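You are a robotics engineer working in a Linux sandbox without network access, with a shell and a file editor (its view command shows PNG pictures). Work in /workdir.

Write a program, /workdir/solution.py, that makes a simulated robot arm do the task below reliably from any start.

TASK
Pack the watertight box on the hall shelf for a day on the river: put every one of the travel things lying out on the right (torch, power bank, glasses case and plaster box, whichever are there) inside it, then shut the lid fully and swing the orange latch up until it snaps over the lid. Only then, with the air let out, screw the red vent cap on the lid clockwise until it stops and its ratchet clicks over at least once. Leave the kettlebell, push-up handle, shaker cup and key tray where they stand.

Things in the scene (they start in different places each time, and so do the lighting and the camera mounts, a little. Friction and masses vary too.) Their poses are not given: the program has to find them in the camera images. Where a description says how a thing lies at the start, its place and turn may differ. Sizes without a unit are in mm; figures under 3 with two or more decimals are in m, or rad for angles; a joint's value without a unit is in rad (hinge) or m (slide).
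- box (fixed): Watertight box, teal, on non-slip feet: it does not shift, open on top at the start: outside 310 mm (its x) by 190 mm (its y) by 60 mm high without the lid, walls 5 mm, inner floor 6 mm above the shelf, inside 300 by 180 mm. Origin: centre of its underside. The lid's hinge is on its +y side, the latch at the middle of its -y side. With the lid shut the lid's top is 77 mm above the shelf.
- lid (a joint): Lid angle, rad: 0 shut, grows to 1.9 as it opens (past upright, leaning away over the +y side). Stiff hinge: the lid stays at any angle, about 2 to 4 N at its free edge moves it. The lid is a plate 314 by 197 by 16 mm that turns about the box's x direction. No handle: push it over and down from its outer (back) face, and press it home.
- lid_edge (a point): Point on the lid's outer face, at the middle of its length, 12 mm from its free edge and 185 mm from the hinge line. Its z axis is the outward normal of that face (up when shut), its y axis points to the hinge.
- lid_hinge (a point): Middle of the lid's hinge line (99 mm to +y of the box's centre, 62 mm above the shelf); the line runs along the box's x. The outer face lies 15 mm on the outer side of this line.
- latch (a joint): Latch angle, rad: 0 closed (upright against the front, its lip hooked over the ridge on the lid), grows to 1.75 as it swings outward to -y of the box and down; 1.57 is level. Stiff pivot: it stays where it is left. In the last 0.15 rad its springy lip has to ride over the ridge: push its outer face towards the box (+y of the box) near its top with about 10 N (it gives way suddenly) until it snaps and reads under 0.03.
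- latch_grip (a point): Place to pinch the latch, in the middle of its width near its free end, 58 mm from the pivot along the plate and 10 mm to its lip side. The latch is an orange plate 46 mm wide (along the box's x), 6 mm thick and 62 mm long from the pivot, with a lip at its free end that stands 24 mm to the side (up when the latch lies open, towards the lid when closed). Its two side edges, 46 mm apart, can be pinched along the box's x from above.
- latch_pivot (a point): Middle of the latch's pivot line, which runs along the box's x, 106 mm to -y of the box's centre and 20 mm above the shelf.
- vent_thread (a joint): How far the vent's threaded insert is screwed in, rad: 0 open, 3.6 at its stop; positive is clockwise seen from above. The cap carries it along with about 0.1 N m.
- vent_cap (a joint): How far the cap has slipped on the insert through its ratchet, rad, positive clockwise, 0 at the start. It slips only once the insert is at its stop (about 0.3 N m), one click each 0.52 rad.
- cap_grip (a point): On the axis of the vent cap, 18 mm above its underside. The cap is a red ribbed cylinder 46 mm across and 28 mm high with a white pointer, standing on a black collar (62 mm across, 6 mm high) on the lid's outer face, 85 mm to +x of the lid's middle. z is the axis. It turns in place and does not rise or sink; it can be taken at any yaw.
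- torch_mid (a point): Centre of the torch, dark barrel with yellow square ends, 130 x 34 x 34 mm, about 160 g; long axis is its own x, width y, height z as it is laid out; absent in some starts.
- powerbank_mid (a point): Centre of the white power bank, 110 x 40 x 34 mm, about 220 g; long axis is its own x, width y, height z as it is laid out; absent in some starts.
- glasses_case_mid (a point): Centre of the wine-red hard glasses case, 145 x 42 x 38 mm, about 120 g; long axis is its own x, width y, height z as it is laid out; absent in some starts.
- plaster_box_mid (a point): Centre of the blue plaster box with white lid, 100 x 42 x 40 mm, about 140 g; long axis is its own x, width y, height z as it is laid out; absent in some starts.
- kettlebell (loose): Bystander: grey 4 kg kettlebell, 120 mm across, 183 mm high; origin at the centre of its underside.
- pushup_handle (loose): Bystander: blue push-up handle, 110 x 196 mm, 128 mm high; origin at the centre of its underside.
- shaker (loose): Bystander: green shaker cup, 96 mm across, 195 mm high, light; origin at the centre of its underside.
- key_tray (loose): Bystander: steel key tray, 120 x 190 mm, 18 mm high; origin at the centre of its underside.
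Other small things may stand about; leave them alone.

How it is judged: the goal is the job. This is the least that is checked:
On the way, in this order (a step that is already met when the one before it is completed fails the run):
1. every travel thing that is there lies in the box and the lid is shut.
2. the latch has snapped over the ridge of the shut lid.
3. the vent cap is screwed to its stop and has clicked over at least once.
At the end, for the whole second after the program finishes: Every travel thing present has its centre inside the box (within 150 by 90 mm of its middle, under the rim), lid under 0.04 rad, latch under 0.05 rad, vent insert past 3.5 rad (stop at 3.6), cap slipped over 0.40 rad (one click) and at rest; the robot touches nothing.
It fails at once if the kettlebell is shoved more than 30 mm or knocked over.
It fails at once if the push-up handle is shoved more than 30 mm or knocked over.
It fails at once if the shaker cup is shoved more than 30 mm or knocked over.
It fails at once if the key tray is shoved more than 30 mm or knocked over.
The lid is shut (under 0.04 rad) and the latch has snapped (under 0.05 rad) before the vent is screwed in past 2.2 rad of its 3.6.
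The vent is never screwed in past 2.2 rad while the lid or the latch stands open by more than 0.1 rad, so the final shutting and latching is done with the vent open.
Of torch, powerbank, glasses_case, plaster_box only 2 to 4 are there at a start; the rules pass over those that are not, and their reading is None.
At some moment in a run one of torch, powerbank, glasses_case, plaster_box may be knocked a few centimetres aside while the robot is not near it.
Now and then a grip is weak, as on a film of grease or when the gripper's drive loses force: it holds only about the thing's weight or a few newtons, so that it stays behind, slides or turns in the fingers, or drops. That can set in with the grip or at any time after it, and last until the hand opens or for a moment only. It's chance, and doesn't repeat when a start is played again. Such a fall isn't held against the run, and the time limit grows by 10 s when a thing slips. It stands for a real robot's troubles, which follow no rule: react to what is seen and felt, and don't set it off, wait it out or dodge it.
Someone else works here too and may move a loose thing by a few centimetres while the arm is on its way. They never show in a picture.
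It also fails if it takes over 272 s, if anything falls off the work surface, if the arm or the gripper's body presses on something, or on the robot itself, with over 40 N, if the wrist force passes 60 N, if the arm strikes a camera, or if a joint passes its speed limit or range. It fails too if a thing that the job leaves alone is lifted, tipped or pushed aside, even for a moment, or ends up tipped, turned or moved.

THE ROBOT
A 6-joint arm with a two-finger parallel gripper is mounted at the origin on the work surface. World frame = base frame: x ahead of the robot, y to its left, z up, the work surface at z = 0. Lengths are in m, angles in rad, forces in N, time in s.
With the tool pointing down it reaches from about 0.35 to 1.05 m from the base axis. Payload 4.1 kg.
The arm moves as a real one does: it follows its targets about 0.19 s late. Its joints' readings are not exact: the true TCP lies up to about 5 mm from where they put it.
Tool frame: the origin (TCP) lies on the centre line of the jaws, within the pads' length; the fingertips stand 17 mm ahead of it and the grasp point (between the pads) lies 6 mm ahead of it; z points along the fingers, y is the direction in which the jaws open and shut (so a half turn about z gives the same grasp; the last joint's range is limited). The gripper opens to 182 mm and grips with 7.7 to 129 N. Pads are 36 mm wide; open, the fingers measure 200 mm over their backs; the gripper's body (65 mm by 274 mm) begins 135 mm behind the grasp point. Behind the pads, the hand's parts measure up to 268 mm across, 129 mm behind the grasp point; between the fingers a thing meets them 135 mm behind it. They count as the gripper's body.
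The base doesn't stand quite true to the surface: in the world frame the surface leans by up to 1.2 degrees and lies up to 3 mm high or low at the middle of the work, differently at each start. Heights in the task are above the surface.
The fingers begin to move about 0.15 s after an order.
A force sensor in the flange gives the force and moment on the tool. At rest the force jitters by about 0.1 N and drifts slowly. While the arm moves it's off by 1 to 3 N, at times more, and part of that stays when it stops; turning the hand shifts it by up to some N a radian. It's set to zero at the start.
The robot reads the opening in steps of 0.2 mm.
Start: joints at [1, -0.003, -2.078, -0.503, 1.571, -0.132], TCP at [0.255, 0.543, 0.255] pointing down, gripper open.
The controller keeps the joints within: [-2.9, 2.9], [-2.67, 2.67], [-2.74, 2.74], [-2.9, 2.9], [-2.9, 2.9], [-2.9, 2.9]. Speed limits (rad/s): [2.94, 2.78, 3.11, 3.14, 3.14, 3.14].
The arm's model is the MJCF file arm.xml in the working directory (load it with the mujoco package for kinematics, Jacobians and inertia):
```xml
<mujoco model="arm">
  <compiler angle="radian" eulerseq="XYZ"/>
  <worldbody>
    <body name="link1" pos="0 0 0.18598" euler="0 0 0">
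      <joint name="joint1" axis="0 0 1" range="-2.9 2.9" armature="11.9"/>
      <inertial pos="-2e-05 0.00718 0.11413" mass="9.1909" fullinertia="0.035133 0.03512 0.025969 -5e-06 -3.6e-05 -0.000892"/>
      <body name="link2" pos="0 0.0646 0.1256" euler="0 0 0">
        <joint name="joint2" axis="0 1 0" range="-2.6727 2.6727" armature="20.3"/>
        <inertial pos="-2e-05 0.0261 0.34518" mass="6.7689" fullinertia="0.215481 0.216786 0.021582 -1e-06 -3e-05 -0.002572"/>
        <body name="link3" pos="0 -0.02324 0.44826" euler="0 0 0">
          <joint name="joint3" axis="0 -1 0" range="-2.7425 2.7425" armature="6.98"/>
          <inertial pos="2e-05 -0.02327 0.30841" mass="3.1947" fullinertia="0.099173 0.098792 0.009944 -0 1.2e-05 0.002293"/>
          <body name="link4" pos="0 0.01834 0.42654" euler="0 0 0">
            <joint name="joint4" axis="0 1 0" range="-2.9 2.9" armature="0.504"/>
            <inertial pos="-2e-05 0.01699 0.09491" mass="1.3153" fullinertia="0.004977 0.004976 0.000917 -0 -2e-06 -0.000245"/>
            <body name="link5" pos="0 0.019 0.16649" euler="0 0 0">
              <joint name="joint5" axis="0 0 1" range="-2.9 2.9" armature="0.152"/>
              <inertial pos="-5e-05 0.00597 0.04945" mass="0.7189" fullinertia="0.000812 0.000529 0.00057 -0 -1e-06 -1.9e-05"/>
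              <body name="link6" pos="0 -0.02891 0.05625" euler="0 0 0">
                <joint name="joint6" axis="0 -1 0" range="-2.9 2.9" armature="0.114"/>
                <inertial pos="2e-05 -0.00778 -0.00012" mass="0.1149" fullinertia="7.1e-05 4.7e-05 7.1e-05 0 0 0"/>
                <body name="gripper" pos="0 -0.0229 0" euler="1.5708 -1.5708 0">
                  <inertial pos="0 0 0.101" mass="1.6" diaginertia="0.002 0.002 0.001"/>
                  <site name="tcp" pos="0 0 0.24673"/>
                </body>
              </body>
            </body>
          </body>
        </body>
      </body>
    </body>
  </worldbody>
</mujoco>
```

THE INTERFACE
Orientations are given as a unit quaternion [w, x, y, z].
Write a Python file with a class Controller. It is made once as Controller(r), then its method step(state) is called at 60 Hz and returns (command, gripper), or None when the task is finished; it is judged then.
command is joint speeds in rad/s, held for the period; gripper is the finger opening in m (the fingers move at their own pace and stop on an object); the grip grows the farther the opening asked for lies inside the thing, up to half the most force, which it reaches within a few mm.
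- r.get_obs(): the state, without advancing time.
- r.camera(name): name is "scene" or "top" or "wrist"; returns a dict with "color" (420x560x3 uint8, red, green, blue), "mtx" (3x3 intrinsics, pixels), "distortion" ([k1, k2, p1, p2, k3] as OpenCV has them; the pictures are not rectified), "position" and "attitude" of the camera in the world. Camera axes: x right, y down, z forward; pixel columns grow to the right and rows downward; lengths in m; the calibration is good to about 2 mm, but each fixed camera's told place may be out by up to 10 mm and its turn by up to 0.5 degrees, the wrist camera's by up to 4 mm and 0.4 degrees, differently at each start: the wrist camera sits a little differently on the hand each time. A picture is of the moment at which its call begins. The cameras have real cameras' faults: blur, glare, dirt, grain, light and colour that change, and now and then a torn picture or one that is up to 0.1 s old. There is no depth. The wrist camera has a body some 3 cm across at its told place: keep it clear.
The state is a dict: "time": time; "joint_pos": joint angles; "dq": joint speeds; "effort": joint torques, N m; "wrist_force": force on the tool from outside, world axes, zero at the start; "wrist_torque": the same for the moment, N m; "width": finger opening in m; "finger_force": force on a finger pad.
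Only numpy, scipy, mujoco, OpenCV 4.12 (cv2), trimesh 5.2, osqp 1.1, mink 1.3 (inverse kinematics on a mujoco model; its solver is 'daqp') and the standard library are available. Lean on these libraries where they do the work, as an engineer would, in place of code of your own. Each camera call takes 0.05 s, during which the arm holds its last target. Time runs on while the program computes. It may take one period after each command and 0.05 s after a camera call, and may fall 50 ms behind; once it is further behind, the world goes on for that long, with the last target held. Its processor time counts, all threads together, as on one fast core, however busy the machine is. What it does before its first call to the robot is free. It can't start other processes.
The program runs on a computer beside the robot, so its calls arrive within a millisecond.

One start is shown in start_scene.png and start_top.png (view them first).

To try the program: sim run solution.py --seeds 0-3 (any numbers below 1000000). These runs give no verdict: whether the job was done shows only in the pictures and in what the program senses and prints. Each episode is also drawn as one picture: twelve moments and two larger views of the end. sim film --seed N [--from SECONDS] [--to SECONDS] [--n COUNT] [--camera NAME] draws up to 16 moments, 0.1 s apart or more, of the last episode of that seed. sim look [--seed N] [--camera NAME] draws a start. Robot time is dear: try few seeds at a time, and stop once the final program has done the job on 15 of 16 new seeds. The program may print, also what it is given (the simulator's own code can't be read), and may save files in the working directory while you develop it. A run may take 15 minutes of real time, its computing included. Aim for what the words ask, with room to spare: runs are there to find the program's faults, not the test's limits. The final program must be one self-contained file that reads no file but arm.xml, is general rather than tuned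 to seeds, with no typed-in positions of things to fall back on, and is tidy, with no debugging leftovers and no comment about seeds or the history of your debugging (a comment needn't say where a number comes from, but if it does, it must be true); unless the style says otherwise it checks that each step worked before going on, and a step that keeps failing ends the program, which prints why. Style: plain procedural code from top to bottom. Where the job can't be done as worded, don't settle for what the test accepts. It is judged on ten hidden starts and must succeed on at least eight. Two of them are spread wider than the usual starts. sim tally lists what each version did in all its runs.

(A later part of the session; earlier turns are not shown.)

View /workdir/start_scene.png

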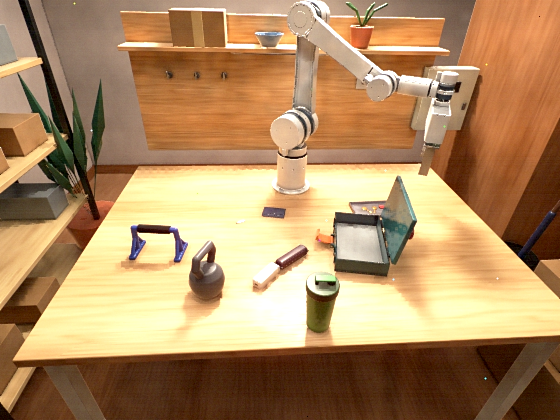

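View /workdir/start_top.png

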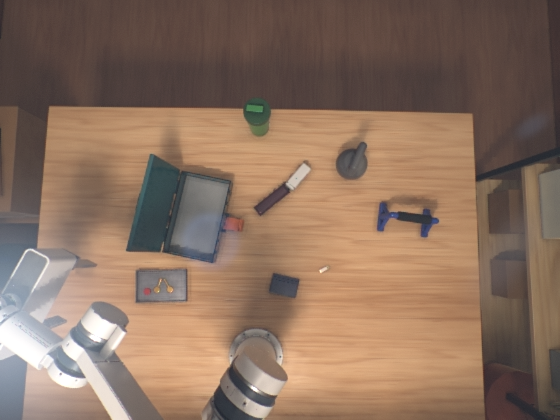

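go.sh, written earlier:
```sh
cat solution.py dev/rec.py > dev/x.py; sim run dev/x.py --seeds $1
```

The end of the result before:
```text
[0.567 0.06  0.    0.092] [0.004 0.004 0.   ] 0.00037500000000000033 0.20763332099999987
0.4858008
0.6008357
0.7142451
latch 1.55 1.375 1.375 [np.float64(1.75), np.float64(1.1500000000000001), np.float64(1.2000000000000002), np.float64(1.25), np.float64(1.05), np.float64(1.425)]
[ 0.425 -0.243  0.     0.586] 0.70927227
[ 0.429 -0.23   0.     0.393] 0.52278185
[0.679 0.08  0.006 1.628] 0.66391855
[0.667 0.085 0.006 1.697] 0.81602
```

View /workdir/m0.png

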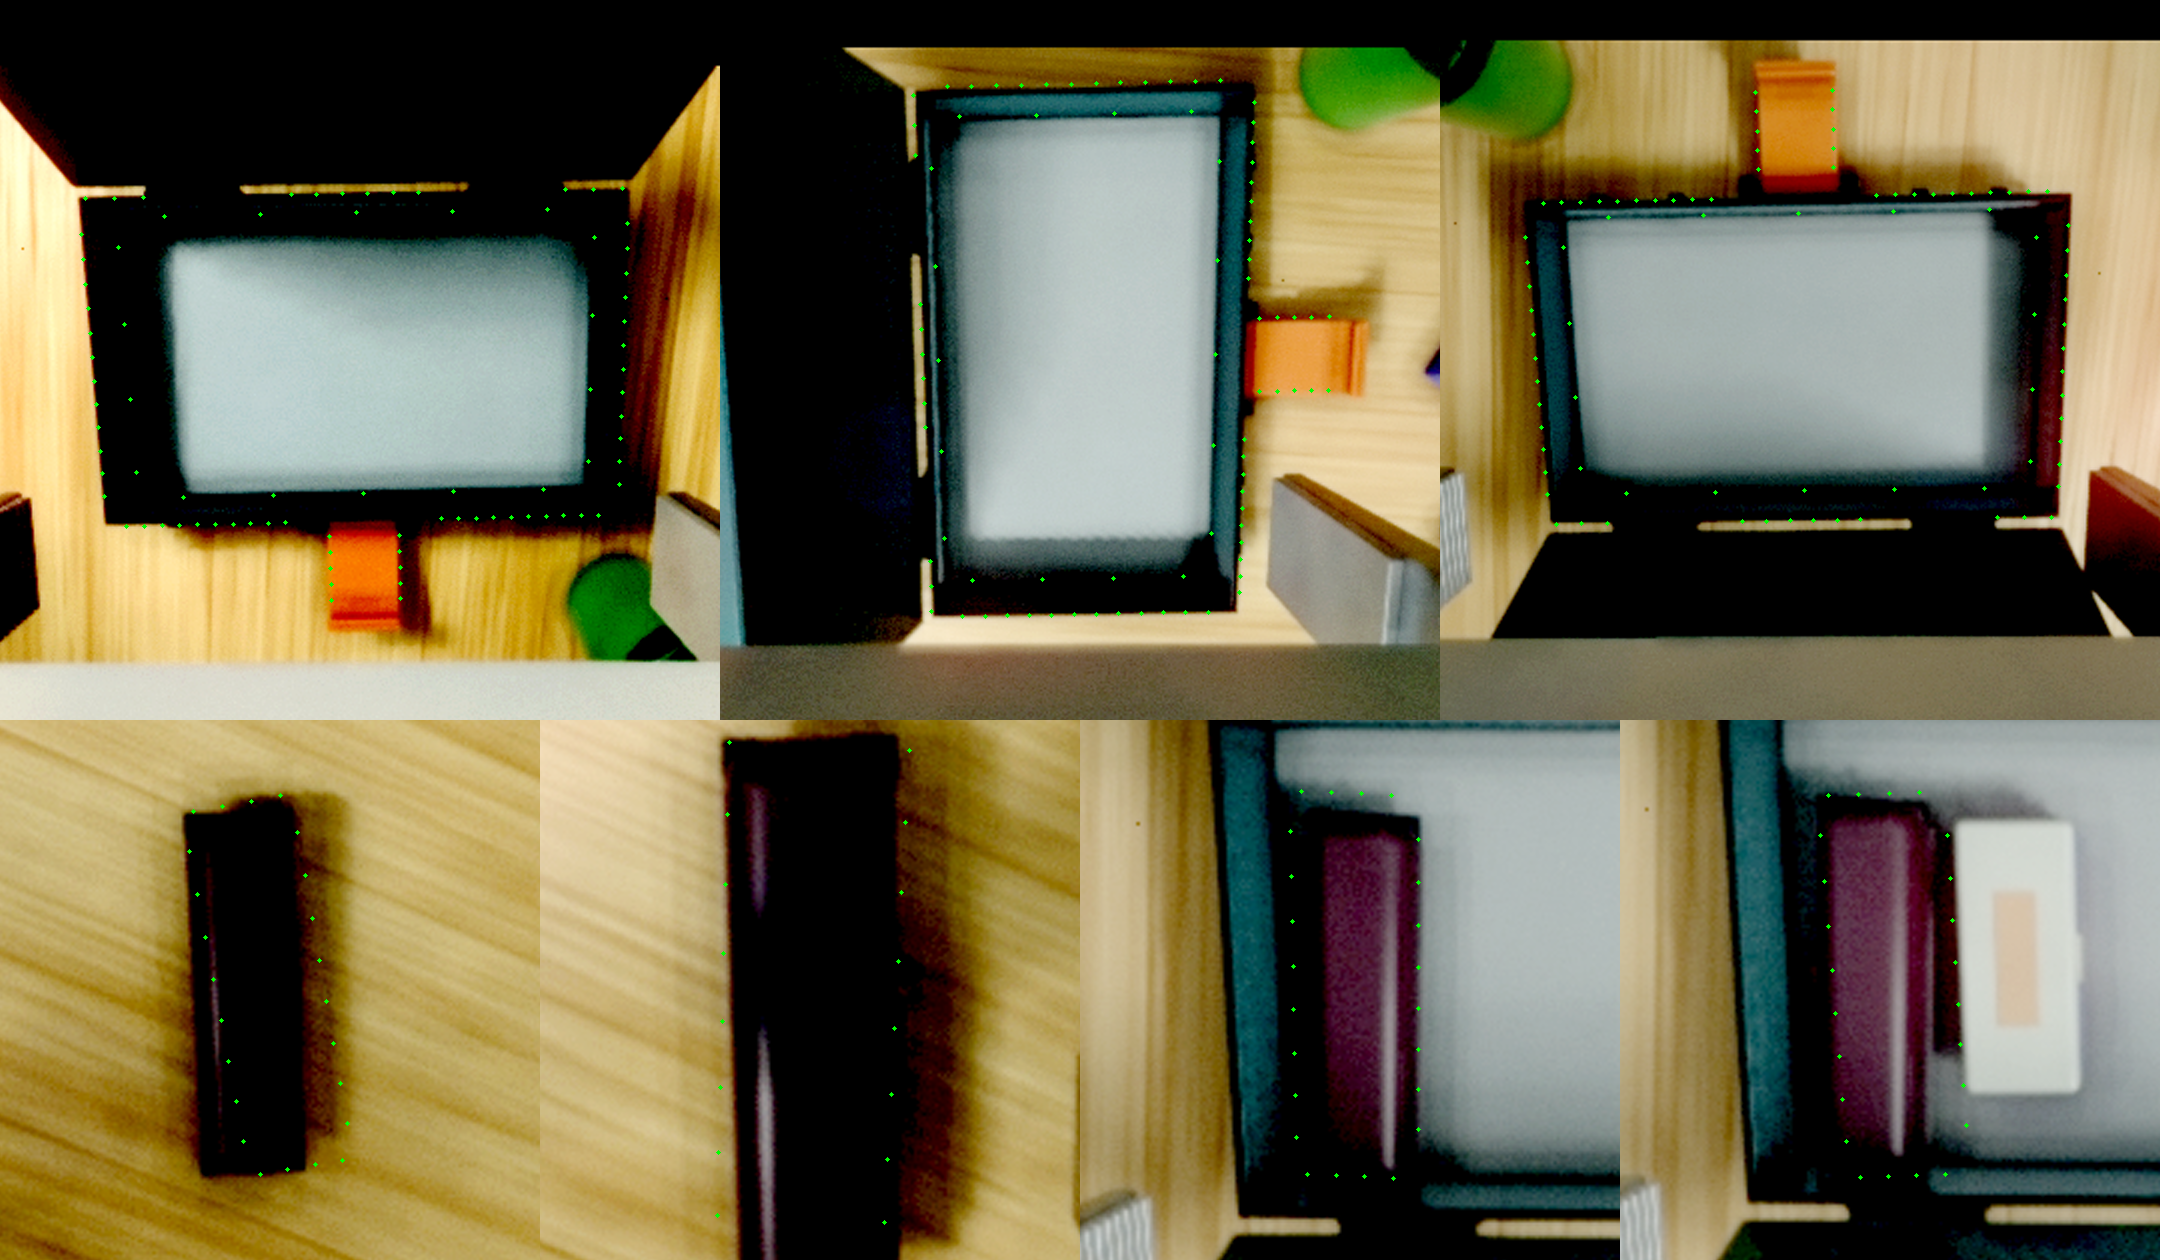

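```bash
cd /workdir; python - <<'E'
import sys; sys.path[:0]=['dev']
from ed import *
cut('def refine(','def search(','''def refine(views, name, pose, span=.004):
    """The best pose among those that shift no part of the thing by much more than `span`."""
    model = MODELS[name]
    for step, count in ((.002, round(span / .002)), (.001, 1), (.0005, 1)):
        k = np.arange(-count, count + 1)
        poses = pose + step * lattice(k, k, [0], k / model.size if model.period else [0])
        pose = poses[np.argmax(score(views, model, poses, max(1.25 * step, .002)))]
    return pose


''')
rep("found.append(refine(views, name, best, step))","found.append(refine(views, name, best, min(2 * step, .014)))")
rep('''    fits = np.array([refine([view], "box", bot.box + np.r_[boxes[box] - view.tool[:2, :2] @ mounts[mount], 0, yaw], .001)''','''    fits = np.array([refine([view], "box", bot.box + np.r_[boxes[box] - view.tool[:2, :2] @ mounts[mount], 0, yaw], .002)''')
cut('    # Two wrist views half','    bot.opening, touches','''    views = []
    for x, y, yaw in ((0, -.05, np.pi / 2), (-.02, .02, 0), (0, .01, -np.pi / 2)):
        yield from travel(on_box(x, y, .35, yaw))
        views.append((yield from look("wrist")))
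    bot.box = fit_box_and_mount(views)[0]

''')
cut('    fits = [refine([relevel(view)]','    say(f"box at','''    views = [relevel(view) for view in views]
    bot.box, bot.mount, misfit = fit_box_and_mount(views)
    for view in views:
        view.place += view.tool @ bot.mount
    if misfit > .003 or quality(views, "box", bot.box) < .35:
        raise Failure("the wrist camera's views of the box do not agree")
    bot.top_shift = (bot.box - refine([relevel(top)], "box", bot.box, .022))[:3]
    top.place += bot.top_shift
    bot.lid, bot.latch = lid_angle([top, views[1]]), 1.55
''')
rep("[f[3].round(3) for f in fits])","round(misfit,4), [round(float(quality([v],'box',bot.box)),2) for v in views+[top]], latch_angle(views))")
rep("refine([view], thing.name, thing.pose, .002))\n    if sure > SURE + .1:","refine([view], thing.name, thing.pose))\n    if sure > SURE + .1:")
rep("refine([view], thing.name, thing.pose, .002), max","refine([view], thing.name, thing.pose, .01), max")
rep('''    yield from travel(on_box(0, .04, TRAVEL, -np.pi / 2))
    view = yield from look("wrist")
    for thing''','''    sign = np.sign(bot.pose[3] - bot.box[3]) or 1
    yield from travel(on_box(0, -.04 * sign, TRAVEL, sign * np.pi / 2))
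    view = yield from look("wrist")
    for thing''')
cut('def look_at_latch','def raise_latch','''def look_at_latch():
    bot.opening, views = WIDE_OPEN, []
    for x in (-.08, .12):
        yield from travel(on_box(x, -.17, .235, -np.pi / 2), .235)
        views.append((yield from look("wrist")))
    bot.latch = latch_angle(views)
    print('#  latch', bot.latch)


''')
rep("np.linspace(bot.latch, .4, 8)","np.linspace(bot.latch, .45, 8)")
rep("(.4 - bot.latch)","(.45 - bot.latch)")
rep("latch_point(angle, .058, .013)","latch_point(angle, .058, .008)")
rep("            if np.linalg.norm(force() - zero) > 30:\n                break","            if np.linalg.norm(force() - zero) > 25 or not holding(.036):\n                break")
rep("1e-4 * load","1.5e-4 * load")
save()
E
sh go.sh 15
```

```text
seed 15: ran (173.72 s, 4.22 s of it while the program computed)
  peaks (forces smoothed over 0.04 s; joint_speed as a share of its limit): {'wrist_N': 55.29, 'joint_speed': 0.76}; upsets: ['glasses_case knocked at 40.3 s']
  printed:
    # dev/w/37718515.pkl
      18.5 s  box at [ 0.5736  0.0847  0.     -0.1634], lid open by 1.73 rad
    # [0.0025 0.0056 0.    ] [-0.002 -0.003  0.   ] [-0.0017 -0.0148  0.9999] 0.0006 [0.75, 0.66, 0.69, 0.66] 0.2
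    # shaker [ 0.785 -0.118  0.     0.   ] [0.56, 0.88, 0.09, 0.0]
    # push-up handle [ 0.529 -0.547  0.     0.02 ] [0.66, 0.0, 0.81, 0.82]
    # kettlebell [ 0.761 -0.34   0.     0.   ] [0.54, 0.71, 0.29, 0.0]
    # torch [ 0.276 -0.126  0.     4.462] [0.19, 0.0, 0.0, 0.34]
    # glasses case [ 0.544 -0.31   0.     1.673] [0.8, 0.0, 1.04, 0.85]
    # plaster box [ 0.54  -0.177  0.     1.9  ] [0.36, -0.27, 0.4, 0.46]
    # power bank [ 0.54  -0.176  0.     1.911] [0.72, -0.27, 0.82, 0.82]
      25.4 s  lying out: glasses case, power bank
    #  inspect power bank 0.91
    #  namespace(offset=0, yaw=3.141592653589793, width=0.04, pitch=0, opening=0.07200000000000001, cost=np.float64(0.0), room=(np.float64(0.0333), np.float64(0.0593)))
    #  follow power bank 0.55 0.55 [ -1.  -0.   0. -11.]
    #  placed -0.0002 True [0.104 0.    0.029] 0.115
    #  in box power bank 0.8 [0.104 0.    0.006] True True
    #  follow glasses case -0.34 0.94 [ 62. -31.   0. -25.]
    #  inspect glasses case 0.94
    #  follow kettlebell 0.6 0.66 [10.  7.  0.  0.]
    #  namespace(offset=0, yaw=-1.5707963267948966, width=0.145, pitch=0, opening=0.177, cost=np.float64(2.061838747952478), room=(np.float64(0.0107), np.float64(0.0363)))
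    #  placed 0.0001 True [-0.05  -0.04   0.029] 0.115
    #  in box glasses case 0.97 [-0.05  -0.04   0.006] True True
    #  in box power bank 0.77 [0.104 0.    0.006] True True
    # torch [ 0.286 -0.085  0.     1.352] [0.19, 0.0, 0.0, 0.33]
    # glasses case [ 0.274 -0.092  0.     1.359] [0.35, 0.0, 0.0, 0.11]
    # plaster box [ 0.658 -0.341  0.     1.596] [-0.06, -0.1, -0.06, -0.27]
    # power bank [ 0.288 -0.358  0.    -0.018] [-0.52, -0.27, -0.27, -0.2]
      85.8 s  lying out: nothing
      85.8 s  in the box: glasses case, power bank
      97.3 s  the lid is shut, its top at 77.3 mm
    #  latch 1.35
    #  lean (-1.5707963267948966, 0, 0) (0, np.float64(0.05))
    #  latch 0.5750000000000001
    #  face -0.11687830657906907
    #  latch 0.0
    #  face -0.10872414241976557
    #  latch 0.0
     150.1 s  the latch has snapped
     171.2 s  done
seed 15 drawn, picture: /workdir/pics/film_22_15.png
1 run
```

```bash
cd /workdir; python - <<'E'
import sys; sys.path[:0]=['dev']
from off import *
P,L=read(); print([round(p['t'],1) for p in P])
plot(L,100,150,'m1.png'); L2=L.copy(); L2[:,13:15]=0; plot(L2,152,173,'m2.png')
i=np.argmax(np.linalg.norm(L[:,10:13],axis=1)); print(L[i,0])
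ims=[]
for p in [p for p in P if p['t']>97]:
    v=view(p); c=project(v,placed(bot.box,(0,-.13,.05))[0]); z=4;r=65; A=np.array([[z,0,z*(r-c[0])],[0,z,z*(r-c[1])]])
    im=cv2.warpAffine(v.rgb,A,(2*r*z,2*r*z),flags=cv2.INTER_CUBIC)
    a={0:1.35,1:.575}.get(len(ims)//2,0)
    for part in latch_shape(a):
        cv2.polylines(im,[cv2.convexHull(np.int32(np.c_[project(v,placed(bot.box,part)),np.ones(len(part))]@A.T))],True,(0,255,0))
    ims.append(im)
cv2.imwrite('m0.png',np.vstack([np.hstack(ims[:4]),np.hstack(ims[4:8])]))
E
```

View /workdir/m0.png

View /workdir/m1.png

View /workdir/m2.png

```text
[0.2, 0.4, 3.8, 6.3, 8.8, 22.5, 24.0, 25.4, 29.4, 31.2, 51.5, 53.8, 57.3, 77.9, 80.4, 82.9, 84.4, 85.8, 99.4, 101.0, 117.6, 119.2, 136.1, 137.6, 148.6, 150.1]
145.7417
```

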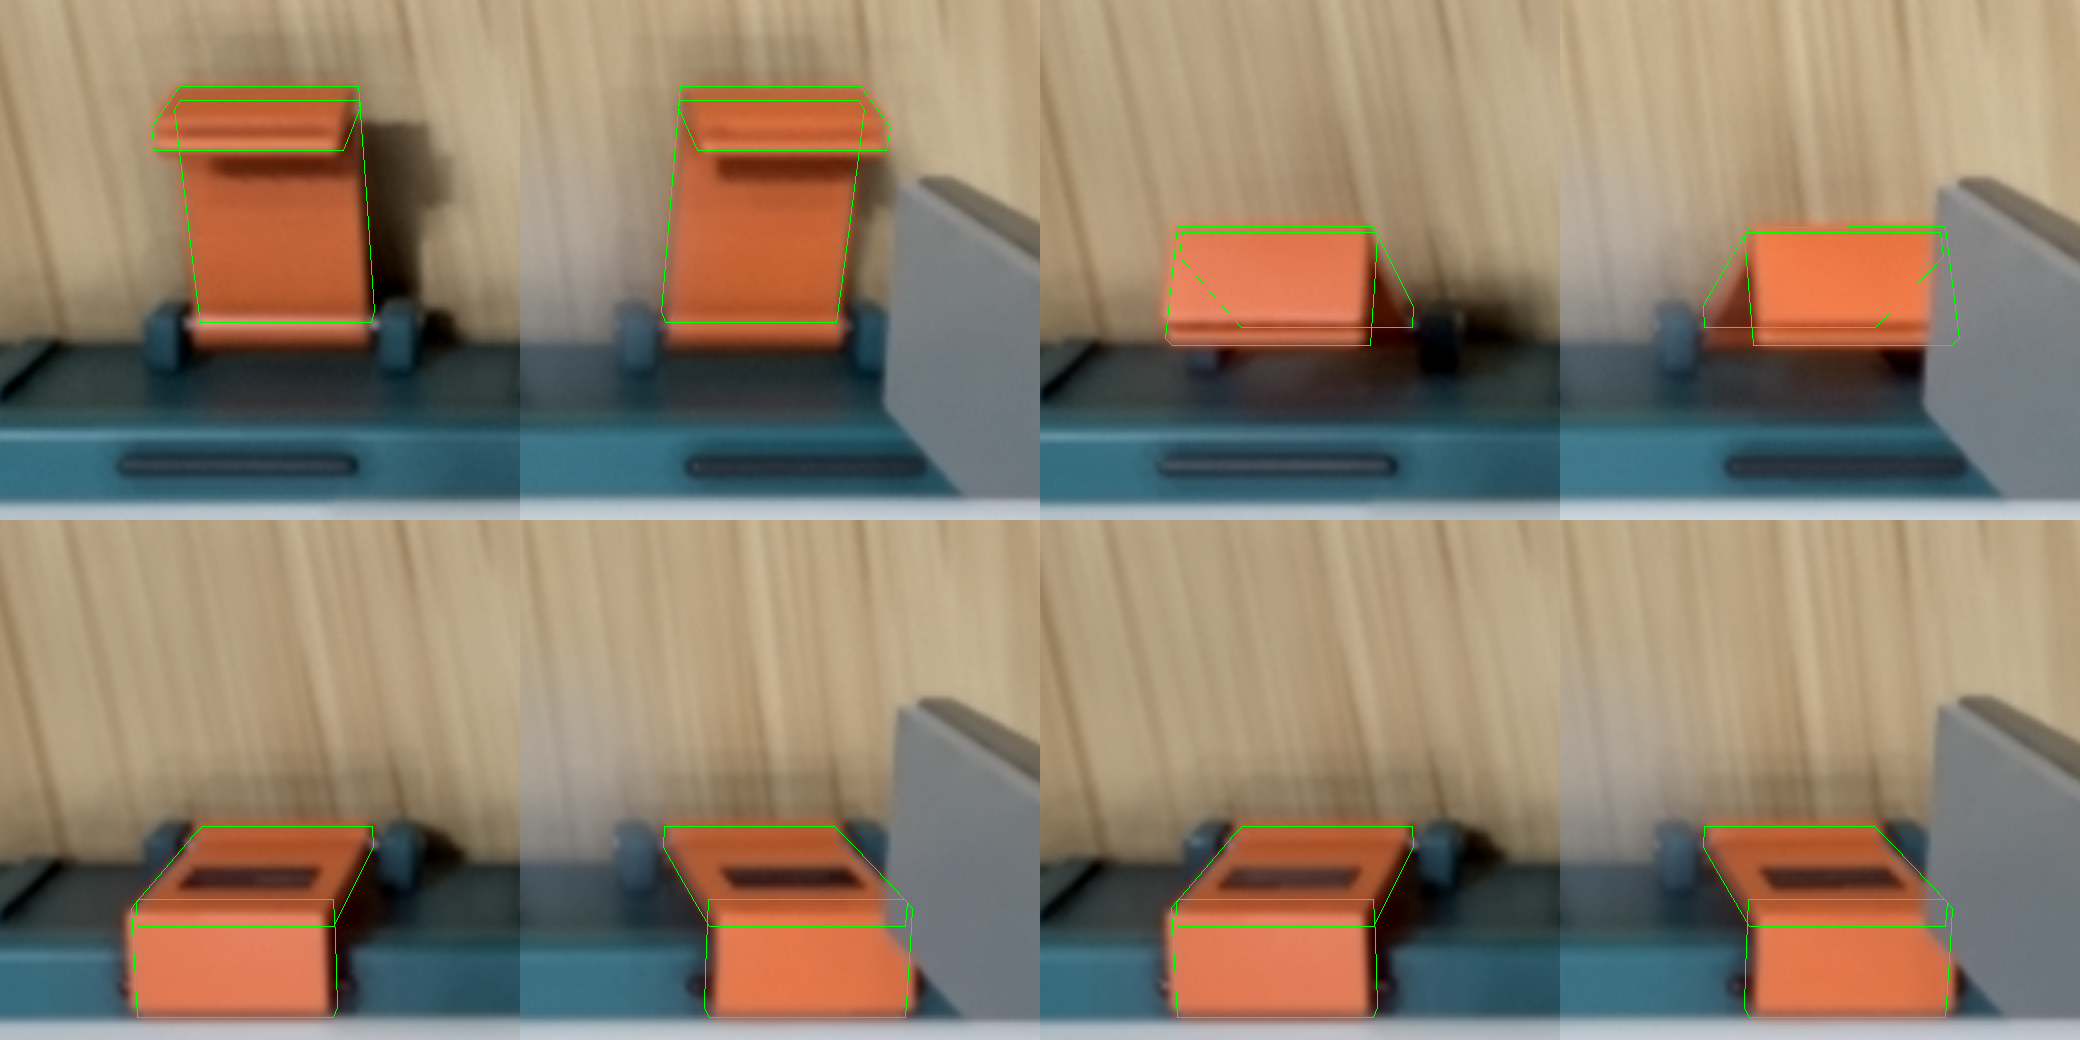

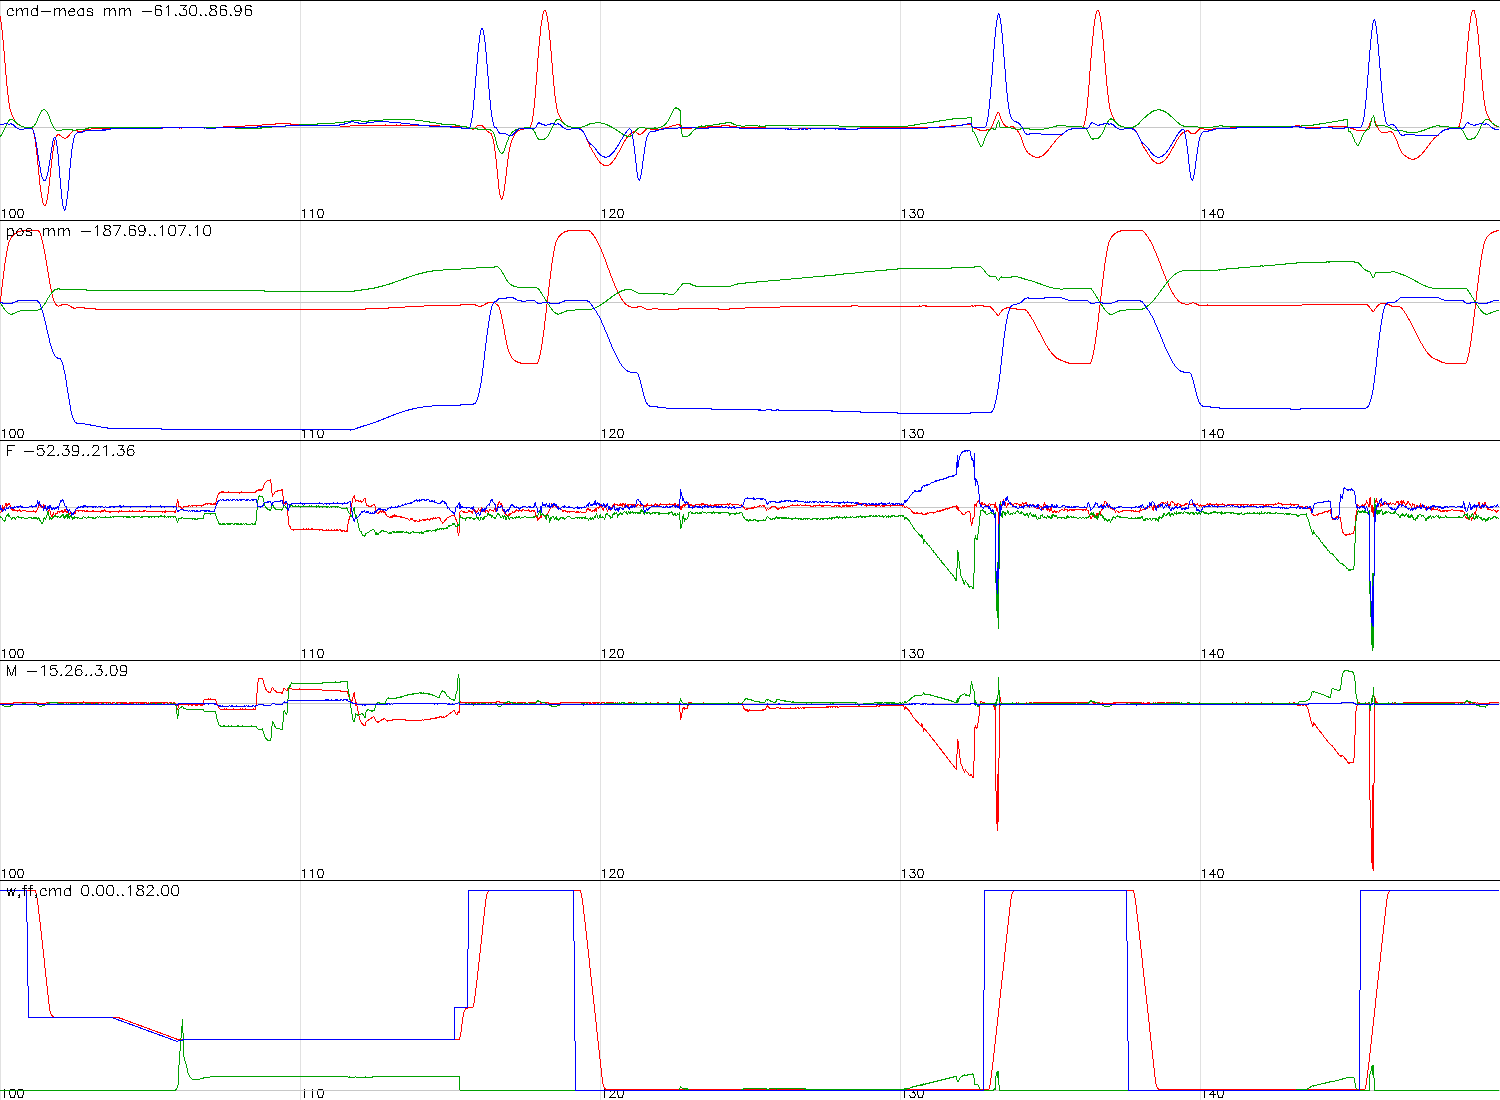

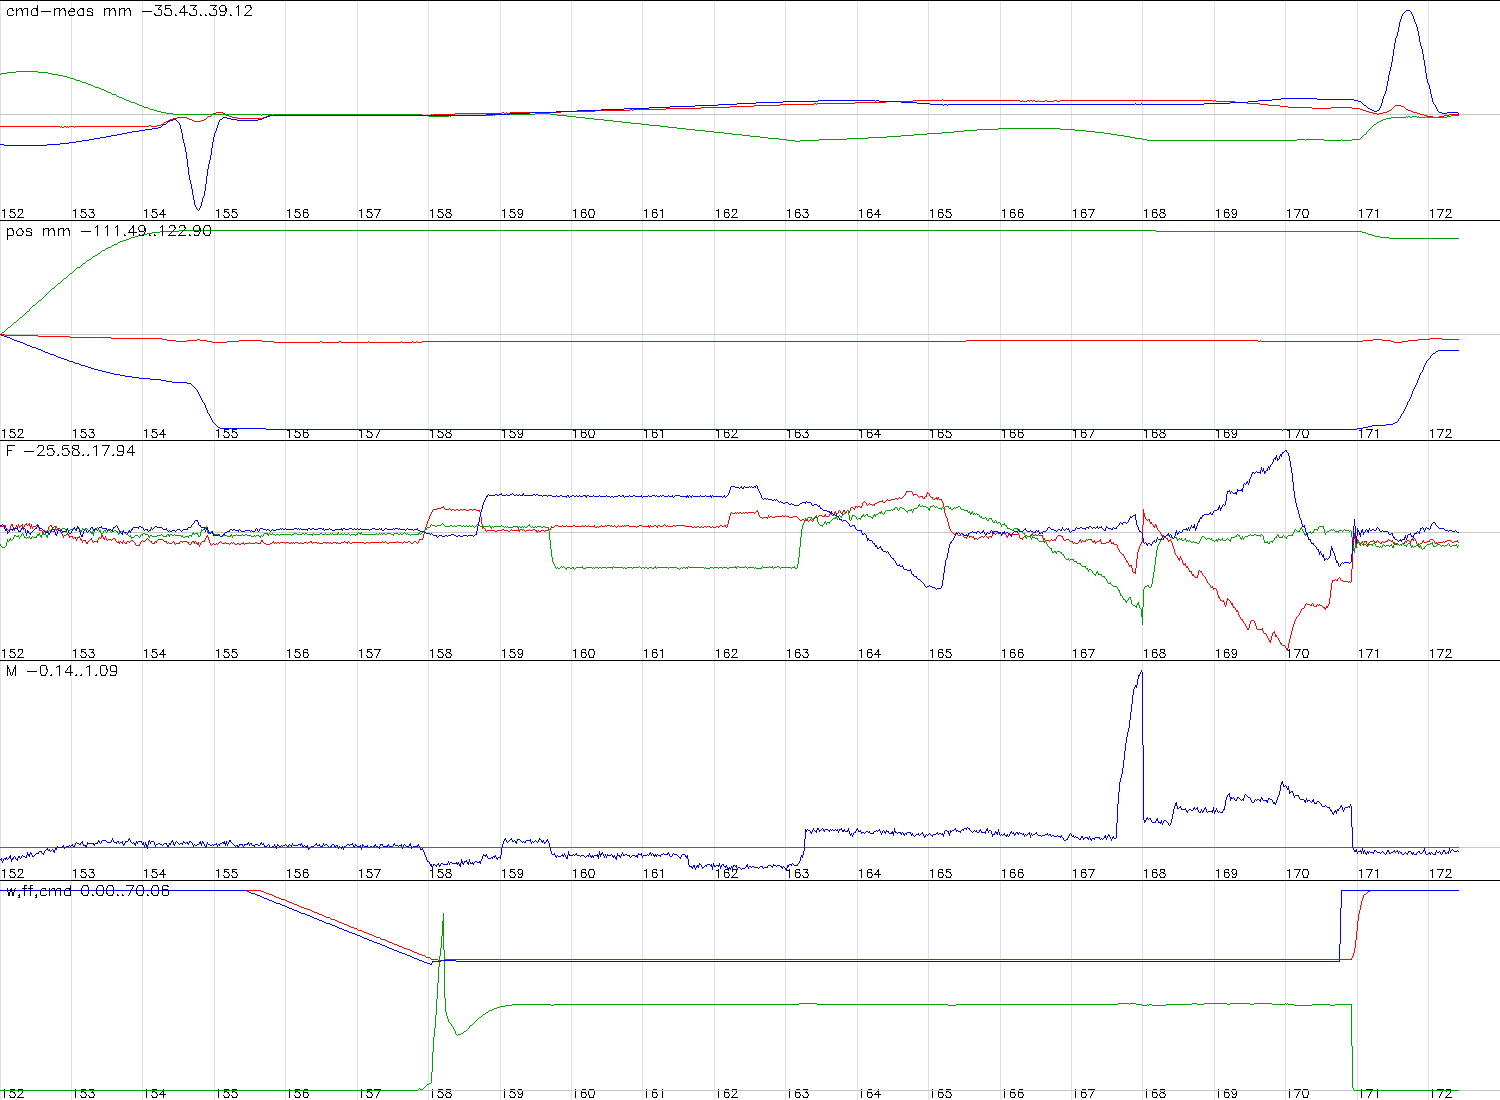

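```bash
cd /workdir; python - <<'E'
import sys; sys.path[:0]=['dev']
from ed import *
cut('def travel(','def feel_down','''def travel(goal, opening, height=TRAVEL):
    """Rise to `height`, set the fingers, go over to the goal and come to rest there."""
    if bot.pose[2] < height - .005:
        yield from move(at_height(height))
    bot.opening = opening
    if goal[2] < height - .005:
        yield from move(at_height(height, goal))
    yield from move(goal, settle=.5)


''')
rep("travel(on_box(x, y, .35, yaw))","travel(on_box(x, y, .35, yaw), WIDE_OPEN)")
rep("bot.opening, touches, height = 0., [], FLOOR","touches, height = [], FLOOR")
rep('''        yield from travel(on_box(x, y, height, -np.pi / 2), height)''','''        yield from travel(on_box(x, y, height, -np.pi / 2), 0., height if touches else .25)''')
rep("views, bot.opening = [top], WIDE_OPEN","views = [top]")
rep(".4, 0, 0, 0]))",".4, 0, 0, 0]), WIDE_OPEN)")
rep('''    yield from move(at_height(max(bot.pose[2], .12)), .25)
    bot.opening = WIDE_OPEN
''','')
rep("TRAVEL, sign * np.pi / 2))","TRAVEL, sign * np.pi / 2), WIDE_OPEN)")
rep('''    bot.opening = WIDE_OPEN
    yaw = bearing''','''    yaw = bearing''')
rep("travel(hover)","travel(hover, WIDE_OPEN)")
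rep('''    bot.opening = max(grasp.opening, .11 * (finger_room(obstacles(thing), above[None], .11)[0] > .01))
    yield from travel(above)''','''    roomy = finger_room(obstacles(thing), above[None], .11)[0] > .015
    yield from travel(above, max(grasp.opening, .11 * roomy))''')
rep("travel(on_box(0, .2, TRAVEL, 0))","travel(on_box(0, .2, TRAVEL, 0), WIDE_OPEN)")
rep('''    bot.opening = 0.
    yield from travel(pushing(2.02))''','''    yield from travel(pushing(2.02), 0.)''')
cut('def give_way','def grip','''def give_way(zero):
    """This period's shift of the hand's target that yields to the force on it; the arm is softest sideways."""
    load = force() - zero
    sideways = np.array([-np.sin(bearing(bot.pose)), np.cos(bearing(bot.pose)), 0])
    speed = 2.5e-4 * load + 3e-4 * sideways * (sideways @ load)
    return np.r_[speed + .8 * (tcp() - bot.pose[:3]), 0, 0, 0] / RATE     # the last term keeps it from winding up


''')
cut('    for _ in range((5 if fixed','def holding','''    for _ in range(3 * RATE):
        yield from command(bot.pose + fixed * give_way(zero))
        calm = abs(bot.state["finger_force"] / squeeze - 1) < .3 and np.linalg.norm(force() - zero) < 12
        settled = settled + 1 if calm else 0
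        if settled > 15 or bot.state["width"] < least:
            break
    return holding(least)


''')
rep('''def release(opening):
    bot.squeeze, bot.opening = 0, opening
    yield from wait(.45)''','''def release(opening):
    bot.squeeze, bot.opening = 0, opening
    yield from command(np.r_[tcp(), bot.pose[3:]] if np.linalg.norm(tcp() - bot.pose[:3]) > .005 else bot.pose)
    yield from wait(.45)''')
rep('''    yield from command(np.r_[tcp(), bot.pose[3:]] if np.linalg.norm(tcp() - bot.pose[:3]) > .005 else bot.pose)
''','')
rep('''# ------------------------------------------------------------------ moving and''','''def pointer_angle(view):
    """Direction of the white pointer on the red cap, counterclockwise from the box's x."""
    angles = np.arange(0, 2 * np.pi, .03)
    radius, angle = lattice(np.linspace(.009, .018, 7), angles).T
    ring = placed(bot.box, np.c_[.085 + radius * np.cos(angle), radius * np.sin(angle), 0 * angle + LID_TOP + .034])
    whiteness = (sample(view, ring.reshape(7, -1, 3))[0] @ (2, 0, 1)).mean(0)
    return angles[np.argmax(gaussian_filter1d(whiteness, 4, mode="wrap"))]


# ------------------------------------------------------------------ moving and''')
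rep("import map_coordinates","import gaussian_filter1d, map_coordinates")
cut('def look_at_latch','def job','''def look_at_latch():
    views = []
    for x in (-.08, .1):
        yield from travel(on_box(x, -.15, .235, -np.pi / 2), WIDE_OPEN, .235)
        views.append((yield from look("wrist")))
    bot.latch = latch_angle(views)
    print('#  latch', bot.latch)


def best_lean(hand_at, pitches):
    """(pitch, roll) that keeps the hand's body clear of the bystanders on the path hand_at(latch angle, pitch, roll)."""
    points, angles = obstacles(box=False), np.linspace(bot.latch, 0, 8)
    rooms = {lean: body_room(points, np.array([hand_at(angle, *lean) for angle in angles])).min()
             for lean in product(pitches, (0, -.1, .1, -.2, .2, -.3, .3))}
    lean = min(rooms, key=lambda lean: abs(lean[0]) + 2 * abs(lean[1]) + 60 * max(.015 - rooms[lean], 0))
    print('#  lean', lean, round(rooms[lean],4))
    if rooms[lean] < .002:
        raise Failure("a bystander leaves the hand no room at the latch")
    return lean


def raise_latch():
    """Pinch the latch by its side edges and swing it most of the way up."""
    def pinching(angle, pitch, roll):
        pose = on_box(0, *latch_point(angle, .058, .008), -np.pi / 2, pitch, roll)
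        return pose - np.r_[.006 * attitude(pose)[:, 2], 0, 0, 0]

    lean = best_lean(pinching, (0, -.15, .15))
    start, opening = pinching(bot.latch, *lean), .064 + .05 * abs(lean[1])
    yield from travel(at_height(start[2] + .004, start), opening, .2)
    yield from feel_down(start[2])
    zero = force()
    if (yield from grip(12, .012, .036, fixed=True)):
        shift = bot.pose - start
        for u in ease(3.5):
            shift += give_way(zero)
            yield from command(pinching(bot.latch + (.45 - bot.latch) * u, *lean) + shift)
            if np.linalg.norm(force() - zero) > 28 or not holding(.036):
                break
        yield from wait(.2)
    yield from release(opening + .01)


def snap_latch():
    """Push the raised latch home. True if its face then stands where a closed latch's does."""
    def pushing(angle, pitch, roll):
        # The hand leans outward so that the fingertips' edge bears on the plate and leaves the lip free to spring.
        pose = on_box(0, *latch_point(angle, .052, -.003), -np.pi / 2, pitch, roll)
        return pose - np.r_[attitude(pose) @ (-.018, 0, TIP), 0, 0, 0]

    def face():
        return in_box_frame(tcp() + attitude(bot.pose) @ (-.018, 0, TIP))[1]

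    lean, start = best_lean(pushing, (.28,)), max(bot.latch, .1) + .25
    outside = pushing(start, *lean)
    inward = on_box(0, 1, 0)[:3] - on_box(0, 0, 0)[:3]
    outside[:3] -= .02 * max(bot.latch - .3, 0) * inward
    yield from travel(outside, 0., .2)
    zero = force()
    for u in ease(3 * (start - .2)):
        yield from command(pushing(start + (.25 - start) * u, *lean) + (1 - u) * (outside - pushing(start, *lean)))
        if np.linalg.norm(force() - zero) > 20:
            break
    for _ in range(8 * RATE):
        load = zero - force()
        if face() > -.103 or load @ inward > 22 or np.linalg.norm(load) > 35:
            break
        yield from command(bot.pose + np.r_[inward, 0, 0, 0] * .006 / RATE)
    reached = face()
    yield from back_off(inward)
    yield from move(bot.pose - np.r_[.015 * inward, 0, 0, 0], .1, .1)
    print('#  face', round(reached,4), load.round(1))
    return -.112 < reached < -.104


def close_latch():
    yield from look_at_latch()
    for _ in range(6):
        snapped = False
        if bot.latch > .85:
            yield from raise_latch()
        else:
            snapped = yield from snap_latch()
        yield from look_at_latch()
        if snapped and bot.latch < .11:
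            say("the latch has snapped")
            return
    raise Failure(f"the latch will not close, it stands at {bot.latch:.2f} rad")


def turn_cap(angle):
    """Grip the cap and turn it clockwise. Returns the torque with which it resisted at the end."""
    yield from move(at_height(LID_TOP + .012 + TIP), .25, .5)
    zero, start, torques = force(), bot.pose, [0.]
    if (yield from grip(30, .012, .036, fixed=True)):
        for k in range(int(angle / .7 * RATE)):
            yield from command(bot.pose + give_way(zero) - [0, 0, 0, min(k / 15, 1) * .7 / RATE, 0, 0])
            torques.append(-bot.state["wrist_torque"] @ hand_in_world()[1][:, 2])
            if np.linalg.norm(force() - zero) > 40:
                break
        yield from wait(.2)
    yield from release(.075)
    yield from move(np.r_[start[:3], bot.pose[3:]], settle=.1)
    return np.median(torques[-RATE:]) + bot.state["wrist_torque"] @ hand_in_world()[1][:, 2]


def screw_cap():
    """Turn the cap until its pointer has gone round by the whole thread and more than a click, against the ratchet."""
    above, turned_by = on_box(.085, 0, .2), 0.
    for _ in range(5):
        stroke = np.clip(3.6 + 1.5 - turned_by, 1.6, 5.1)
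        above[3] = max(bot.pose[3], bearing(above) - 2.6 + stroke)
        yield from travel(above, .07, .2)
        before = pointer_angle((yield from look("wrist")))
        torque = yield from turn_cap(stroke)
        yield from move(at_height(.2), settle=.5)
        after = pointer_angle((yield from look("wrist")))
        turned_by += (before - after + .5) % (2 * np.pi) - .5
        say(f"the cap has turned by {turned_by:.2f} rad and resisted with {torque:.2f} N m")
        if turned_by > 3.6 + .8 and torque > .16:
            return
    raise Failure("the vent cap does not reach its ratchet")


''')
rep("    yield from move(at_height(max(bot.pose[2], .2)), .2, .4)","    yield from release(bot.state[\"width\"] + .008)\n    yield from move(at_height(max(bot.pose[2], .2)), .2, .3)")
save()
E
sh go.sh 0-3
```

```text
seed 0: ran (172.67 s, 4.5 s of it while the program computed)
  peaks (forces smoothed over 0.04 s; joint_speed as a share of its limit): {'wrist_N': 35.79, 'joint_speed': 0.76}; upsets: ['torch knocked at 50.2 s']
  printed:
    # dev/w/39311249.pkl
      17.5 s  box at [0.4565 0.264  0.     0.2237], lid open by 1.85 rad
    # [0.0032 0.002  0.    ] [-0.012  -0.0025  0.    ] [ 0.0021 -0.01    0.9999] 0.0007 [0.69, 0.35, 0.38, 0.59] 0.17500000000000002
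    # shaker [ 0.728 -0.136  0.     0.   ] [0.6, 0.72, 0.49, 0.0]
    # push-up handle [ 0.503 -0.52   0.     2.995] [0.51, 0.0, 0.61, 0.84]
    # kettlebell [ 0.812 -0.374  0.     0.   ] [0.67, 0.56, 0.05, 0.0]
    # torch [ 0.361 -0.377  0.     5.426] [0.47, 0.0, 0.0, 1.0]
    # glasses case [ 0.635 -0.31   0.     2.363] [0.81, 0.62, 0.89, 0.19]
    # plaster box [0.534 0.037 0.    0.032] [-0.15, -0.27, -0.12, -0.07]
    # power bank [ 0.437 -0.045  0.     1.571] [-0.31, -0.27, -0.26, -0.44]
      24.5 s  lying out: torch, glasses case
    #  inspect torch 0.96
    #  namespace(offset=0, yaw=0, width=0.027, pitch=0, opening=0.059, cost=np.float64(0.0015384615948919667), room=(np.float64(0.05), np.float64(0.05)))
    #  follow torch 0.65 0.66 [-0. -1.  0.  5.]
    #  placed 0.0001 True [ 0.112 -0.     0.029] 0.115
    #  follow torch -0.32 0.86 [ -78.   10.    0. 6516.]
    #  in box torch 0.86 [0.038 0.027 0.006] False True
    #  inspect glasses case 1.0
    #  namespace(offset=-0.03, yaw=3.141592653589793, width=0.042, pitch=0, opening=0.07400000000000001, cost=np.float64(0.30663107391005884), room=(np.float64(0.0568), np.float64(0.0209)))
    #  follow glasses case 0.4 0.42 [ 8. -9.  0. 10.]
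    #  placed 0.0004 True [0.104 0.03  0.029] 0.25
    #  in box torch 1.05 [0.038 0.027 0.006] False True
    #  in box glasses case 0.83 [0.104 0.    0.006] True True
    # torch [ 0.272 -0.127  0.     4.492] [0.22, 0.0, 0.0, 0.17]
    # glasses case [ 0.268 -0.127  0.     1.345] [0.26, 0.0, 0.0, 0.19]
    # plaster box [0.546 0.085 0.    1.626] [-0.06, -0.27, -0.09, -0.12]
    # power bank [0.634 0.07  0.    1.562] [-0.25, -0.24, -0.33, -0.27]
      87.6 s  lying out: nothing
      87.6 s  in the box: torch, glasses case
      99.5 s  the lid is shut, its top at 77.2 mm
    #  latch 1.625
    #  lean (0, 0) 0.05
    #  latch 0.42500000000000004
    #  lean (0.28, 0) 0.05
    #  face -0.103 [-0.1  0.4  0.6]
    #  latch 0.45
    #  lean (0.28, 0) 0.05
    #  face -0.103 [ 0.  -0.1  0.3]
    #  latch 0.45
    #  lean (0.28, 0) 0.05
    #  face -0.103 [ 0.3 -0.1 -0.4]
    #  latch 0.5
    #  lean (0.28, 0) 0.05
    #  face -0.103 [-0.1  0.4  0.5]
    #  latch 0.5
    #  lean (0.28, 0) 0.05
    #  face -0.103 [-0.1  0.3  0.1]
    #  latch 0.5
     170.6 s  giving up: the latch will not close, it stands at 0.50 rad
seed 1: stopped at 64.18 s: the force at the wrist passed 60 N (64.18 s, 4.33 s of it while the program computed)
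  peaks (forces smoothed over 0.04 s; joint_speed as a share of its limit): {'wrist_N': 61.02, 'joint_speed': 0.68}; upsets: ['glasses_case knocked at 49.9 s']
  printed:
    # dev/w/39195403.pkl
      18.7 s  box at [0.5666 0.0597 0.     0.0896], lid open by 1.82 rad
    # [0.003  0.0043 0.    ] [ 0.004 -0.011  0.   ] [0.0187 0.0019 0.9998] 0.0005 [0.53, 0.59, 0.71, 0.61] 1.55
    # shaker [ 0.749 -0.098  0.     0.   ] [0.61, -0.03, -0.12, 0.0]
    # push-up handle [ 0.494 -0.568  0.     0.086] [0.7, 0.0, 0.41, 0.75]
    # kettlebell [ 0.693 -0.318  0.     0.   ] [0.7, 0.73, 0.71, 0.0]
    # torch [ 0.445 -0.244  0.     3.935] [-0.02, 0.0, 0.26, 0.16]
    # glasses case [ 0.417 -0.235  0.     0.439] [0.92, 0.0, 0.23, 0.7]
    # plaster box [ 0.606 -0.206  0.     2.668] [0.76, 0.14, 0.9, 0.29]
    # power bank [ 0.484 -0.41   0.    -0.073] [0.7, -0.27, 0.68, 0.9]
      25.4 s  lying out: glasses case, plaster box, power bank
    #  follow glasses case 0.69 0.68 [  1.   1.   0. -18.]
    #  inspect glasses case 0.69
    #  follow power bank 0.64 0.64 [ 1.000e+00 -1.000e+00  0.000e+00  3.155e+03]
    #  namespace(offset=0, yaw=0, width=0.042, pitch=0, opening=0.07400000000000001, cost=np.float64(0.00027586207690335487), room=(np.float64(0.05), np.float64(0.0994)))
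    #  follow glasses case 0.49 0.5 [  8. -10.   0. 196.]
    #  placed -0.0002 True [ 0.104 -0.     0.029] 0.115
    #  follow glasses case 0.32 0.63 [ 64. -13.   0.   9.]
    #  in box glasses case 0.63 [ 0.167 -0.019  0.006] False False
    #  follow glasses case 0.7 0.82 [  5. -27.   0.  -7.]
    #  inspect glasses case 0.82
    #  namespace(offset=0, yaw=3.141592653589793, width=0.042, pitch=0, opening=0.07400000000000001, cost=np.float64(0.00027586207690336376), room=(np.float64(0.0173), np.float64(0.0407)))
    #  follow glasses case 0.53 0.53 [  2.  -1.   0. -69.]
seed 2: stopped at 15.93 s: the force at the wrist passed 60 N (15.93 s, 0.59 s of it while the program computed)
  peaks (forces smoothed over 0.04 s; joint_speed as a share of its limit): {'wrist_N': 68.25, 'joint_speed': 0.55}
  printed:
    # dev/w/38050038.pkl
seed 3: ran (7.46 s, 1.19 s of it while the program computed)
  peaks (forces smoothed over 0.04 s; joint_speed as a share of its limit): {'wrist_N': 0.33, 'joint_speed': 0.01}
  printed:
    # dev/w/37152775.pkl
       5.4 s  giving up: the box is nowhere to be seen
seed 0 drawn, picture: /workdir/pics/film_26_0.png
seed 1 drawn, picture: /workdir/pics/film_26_1.png
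seed 2 drawn, picture: /workdir/pics/film_26_2.png
seed 3 drawn, picture: /workdir/pics/film_26_3.png
4 run
```

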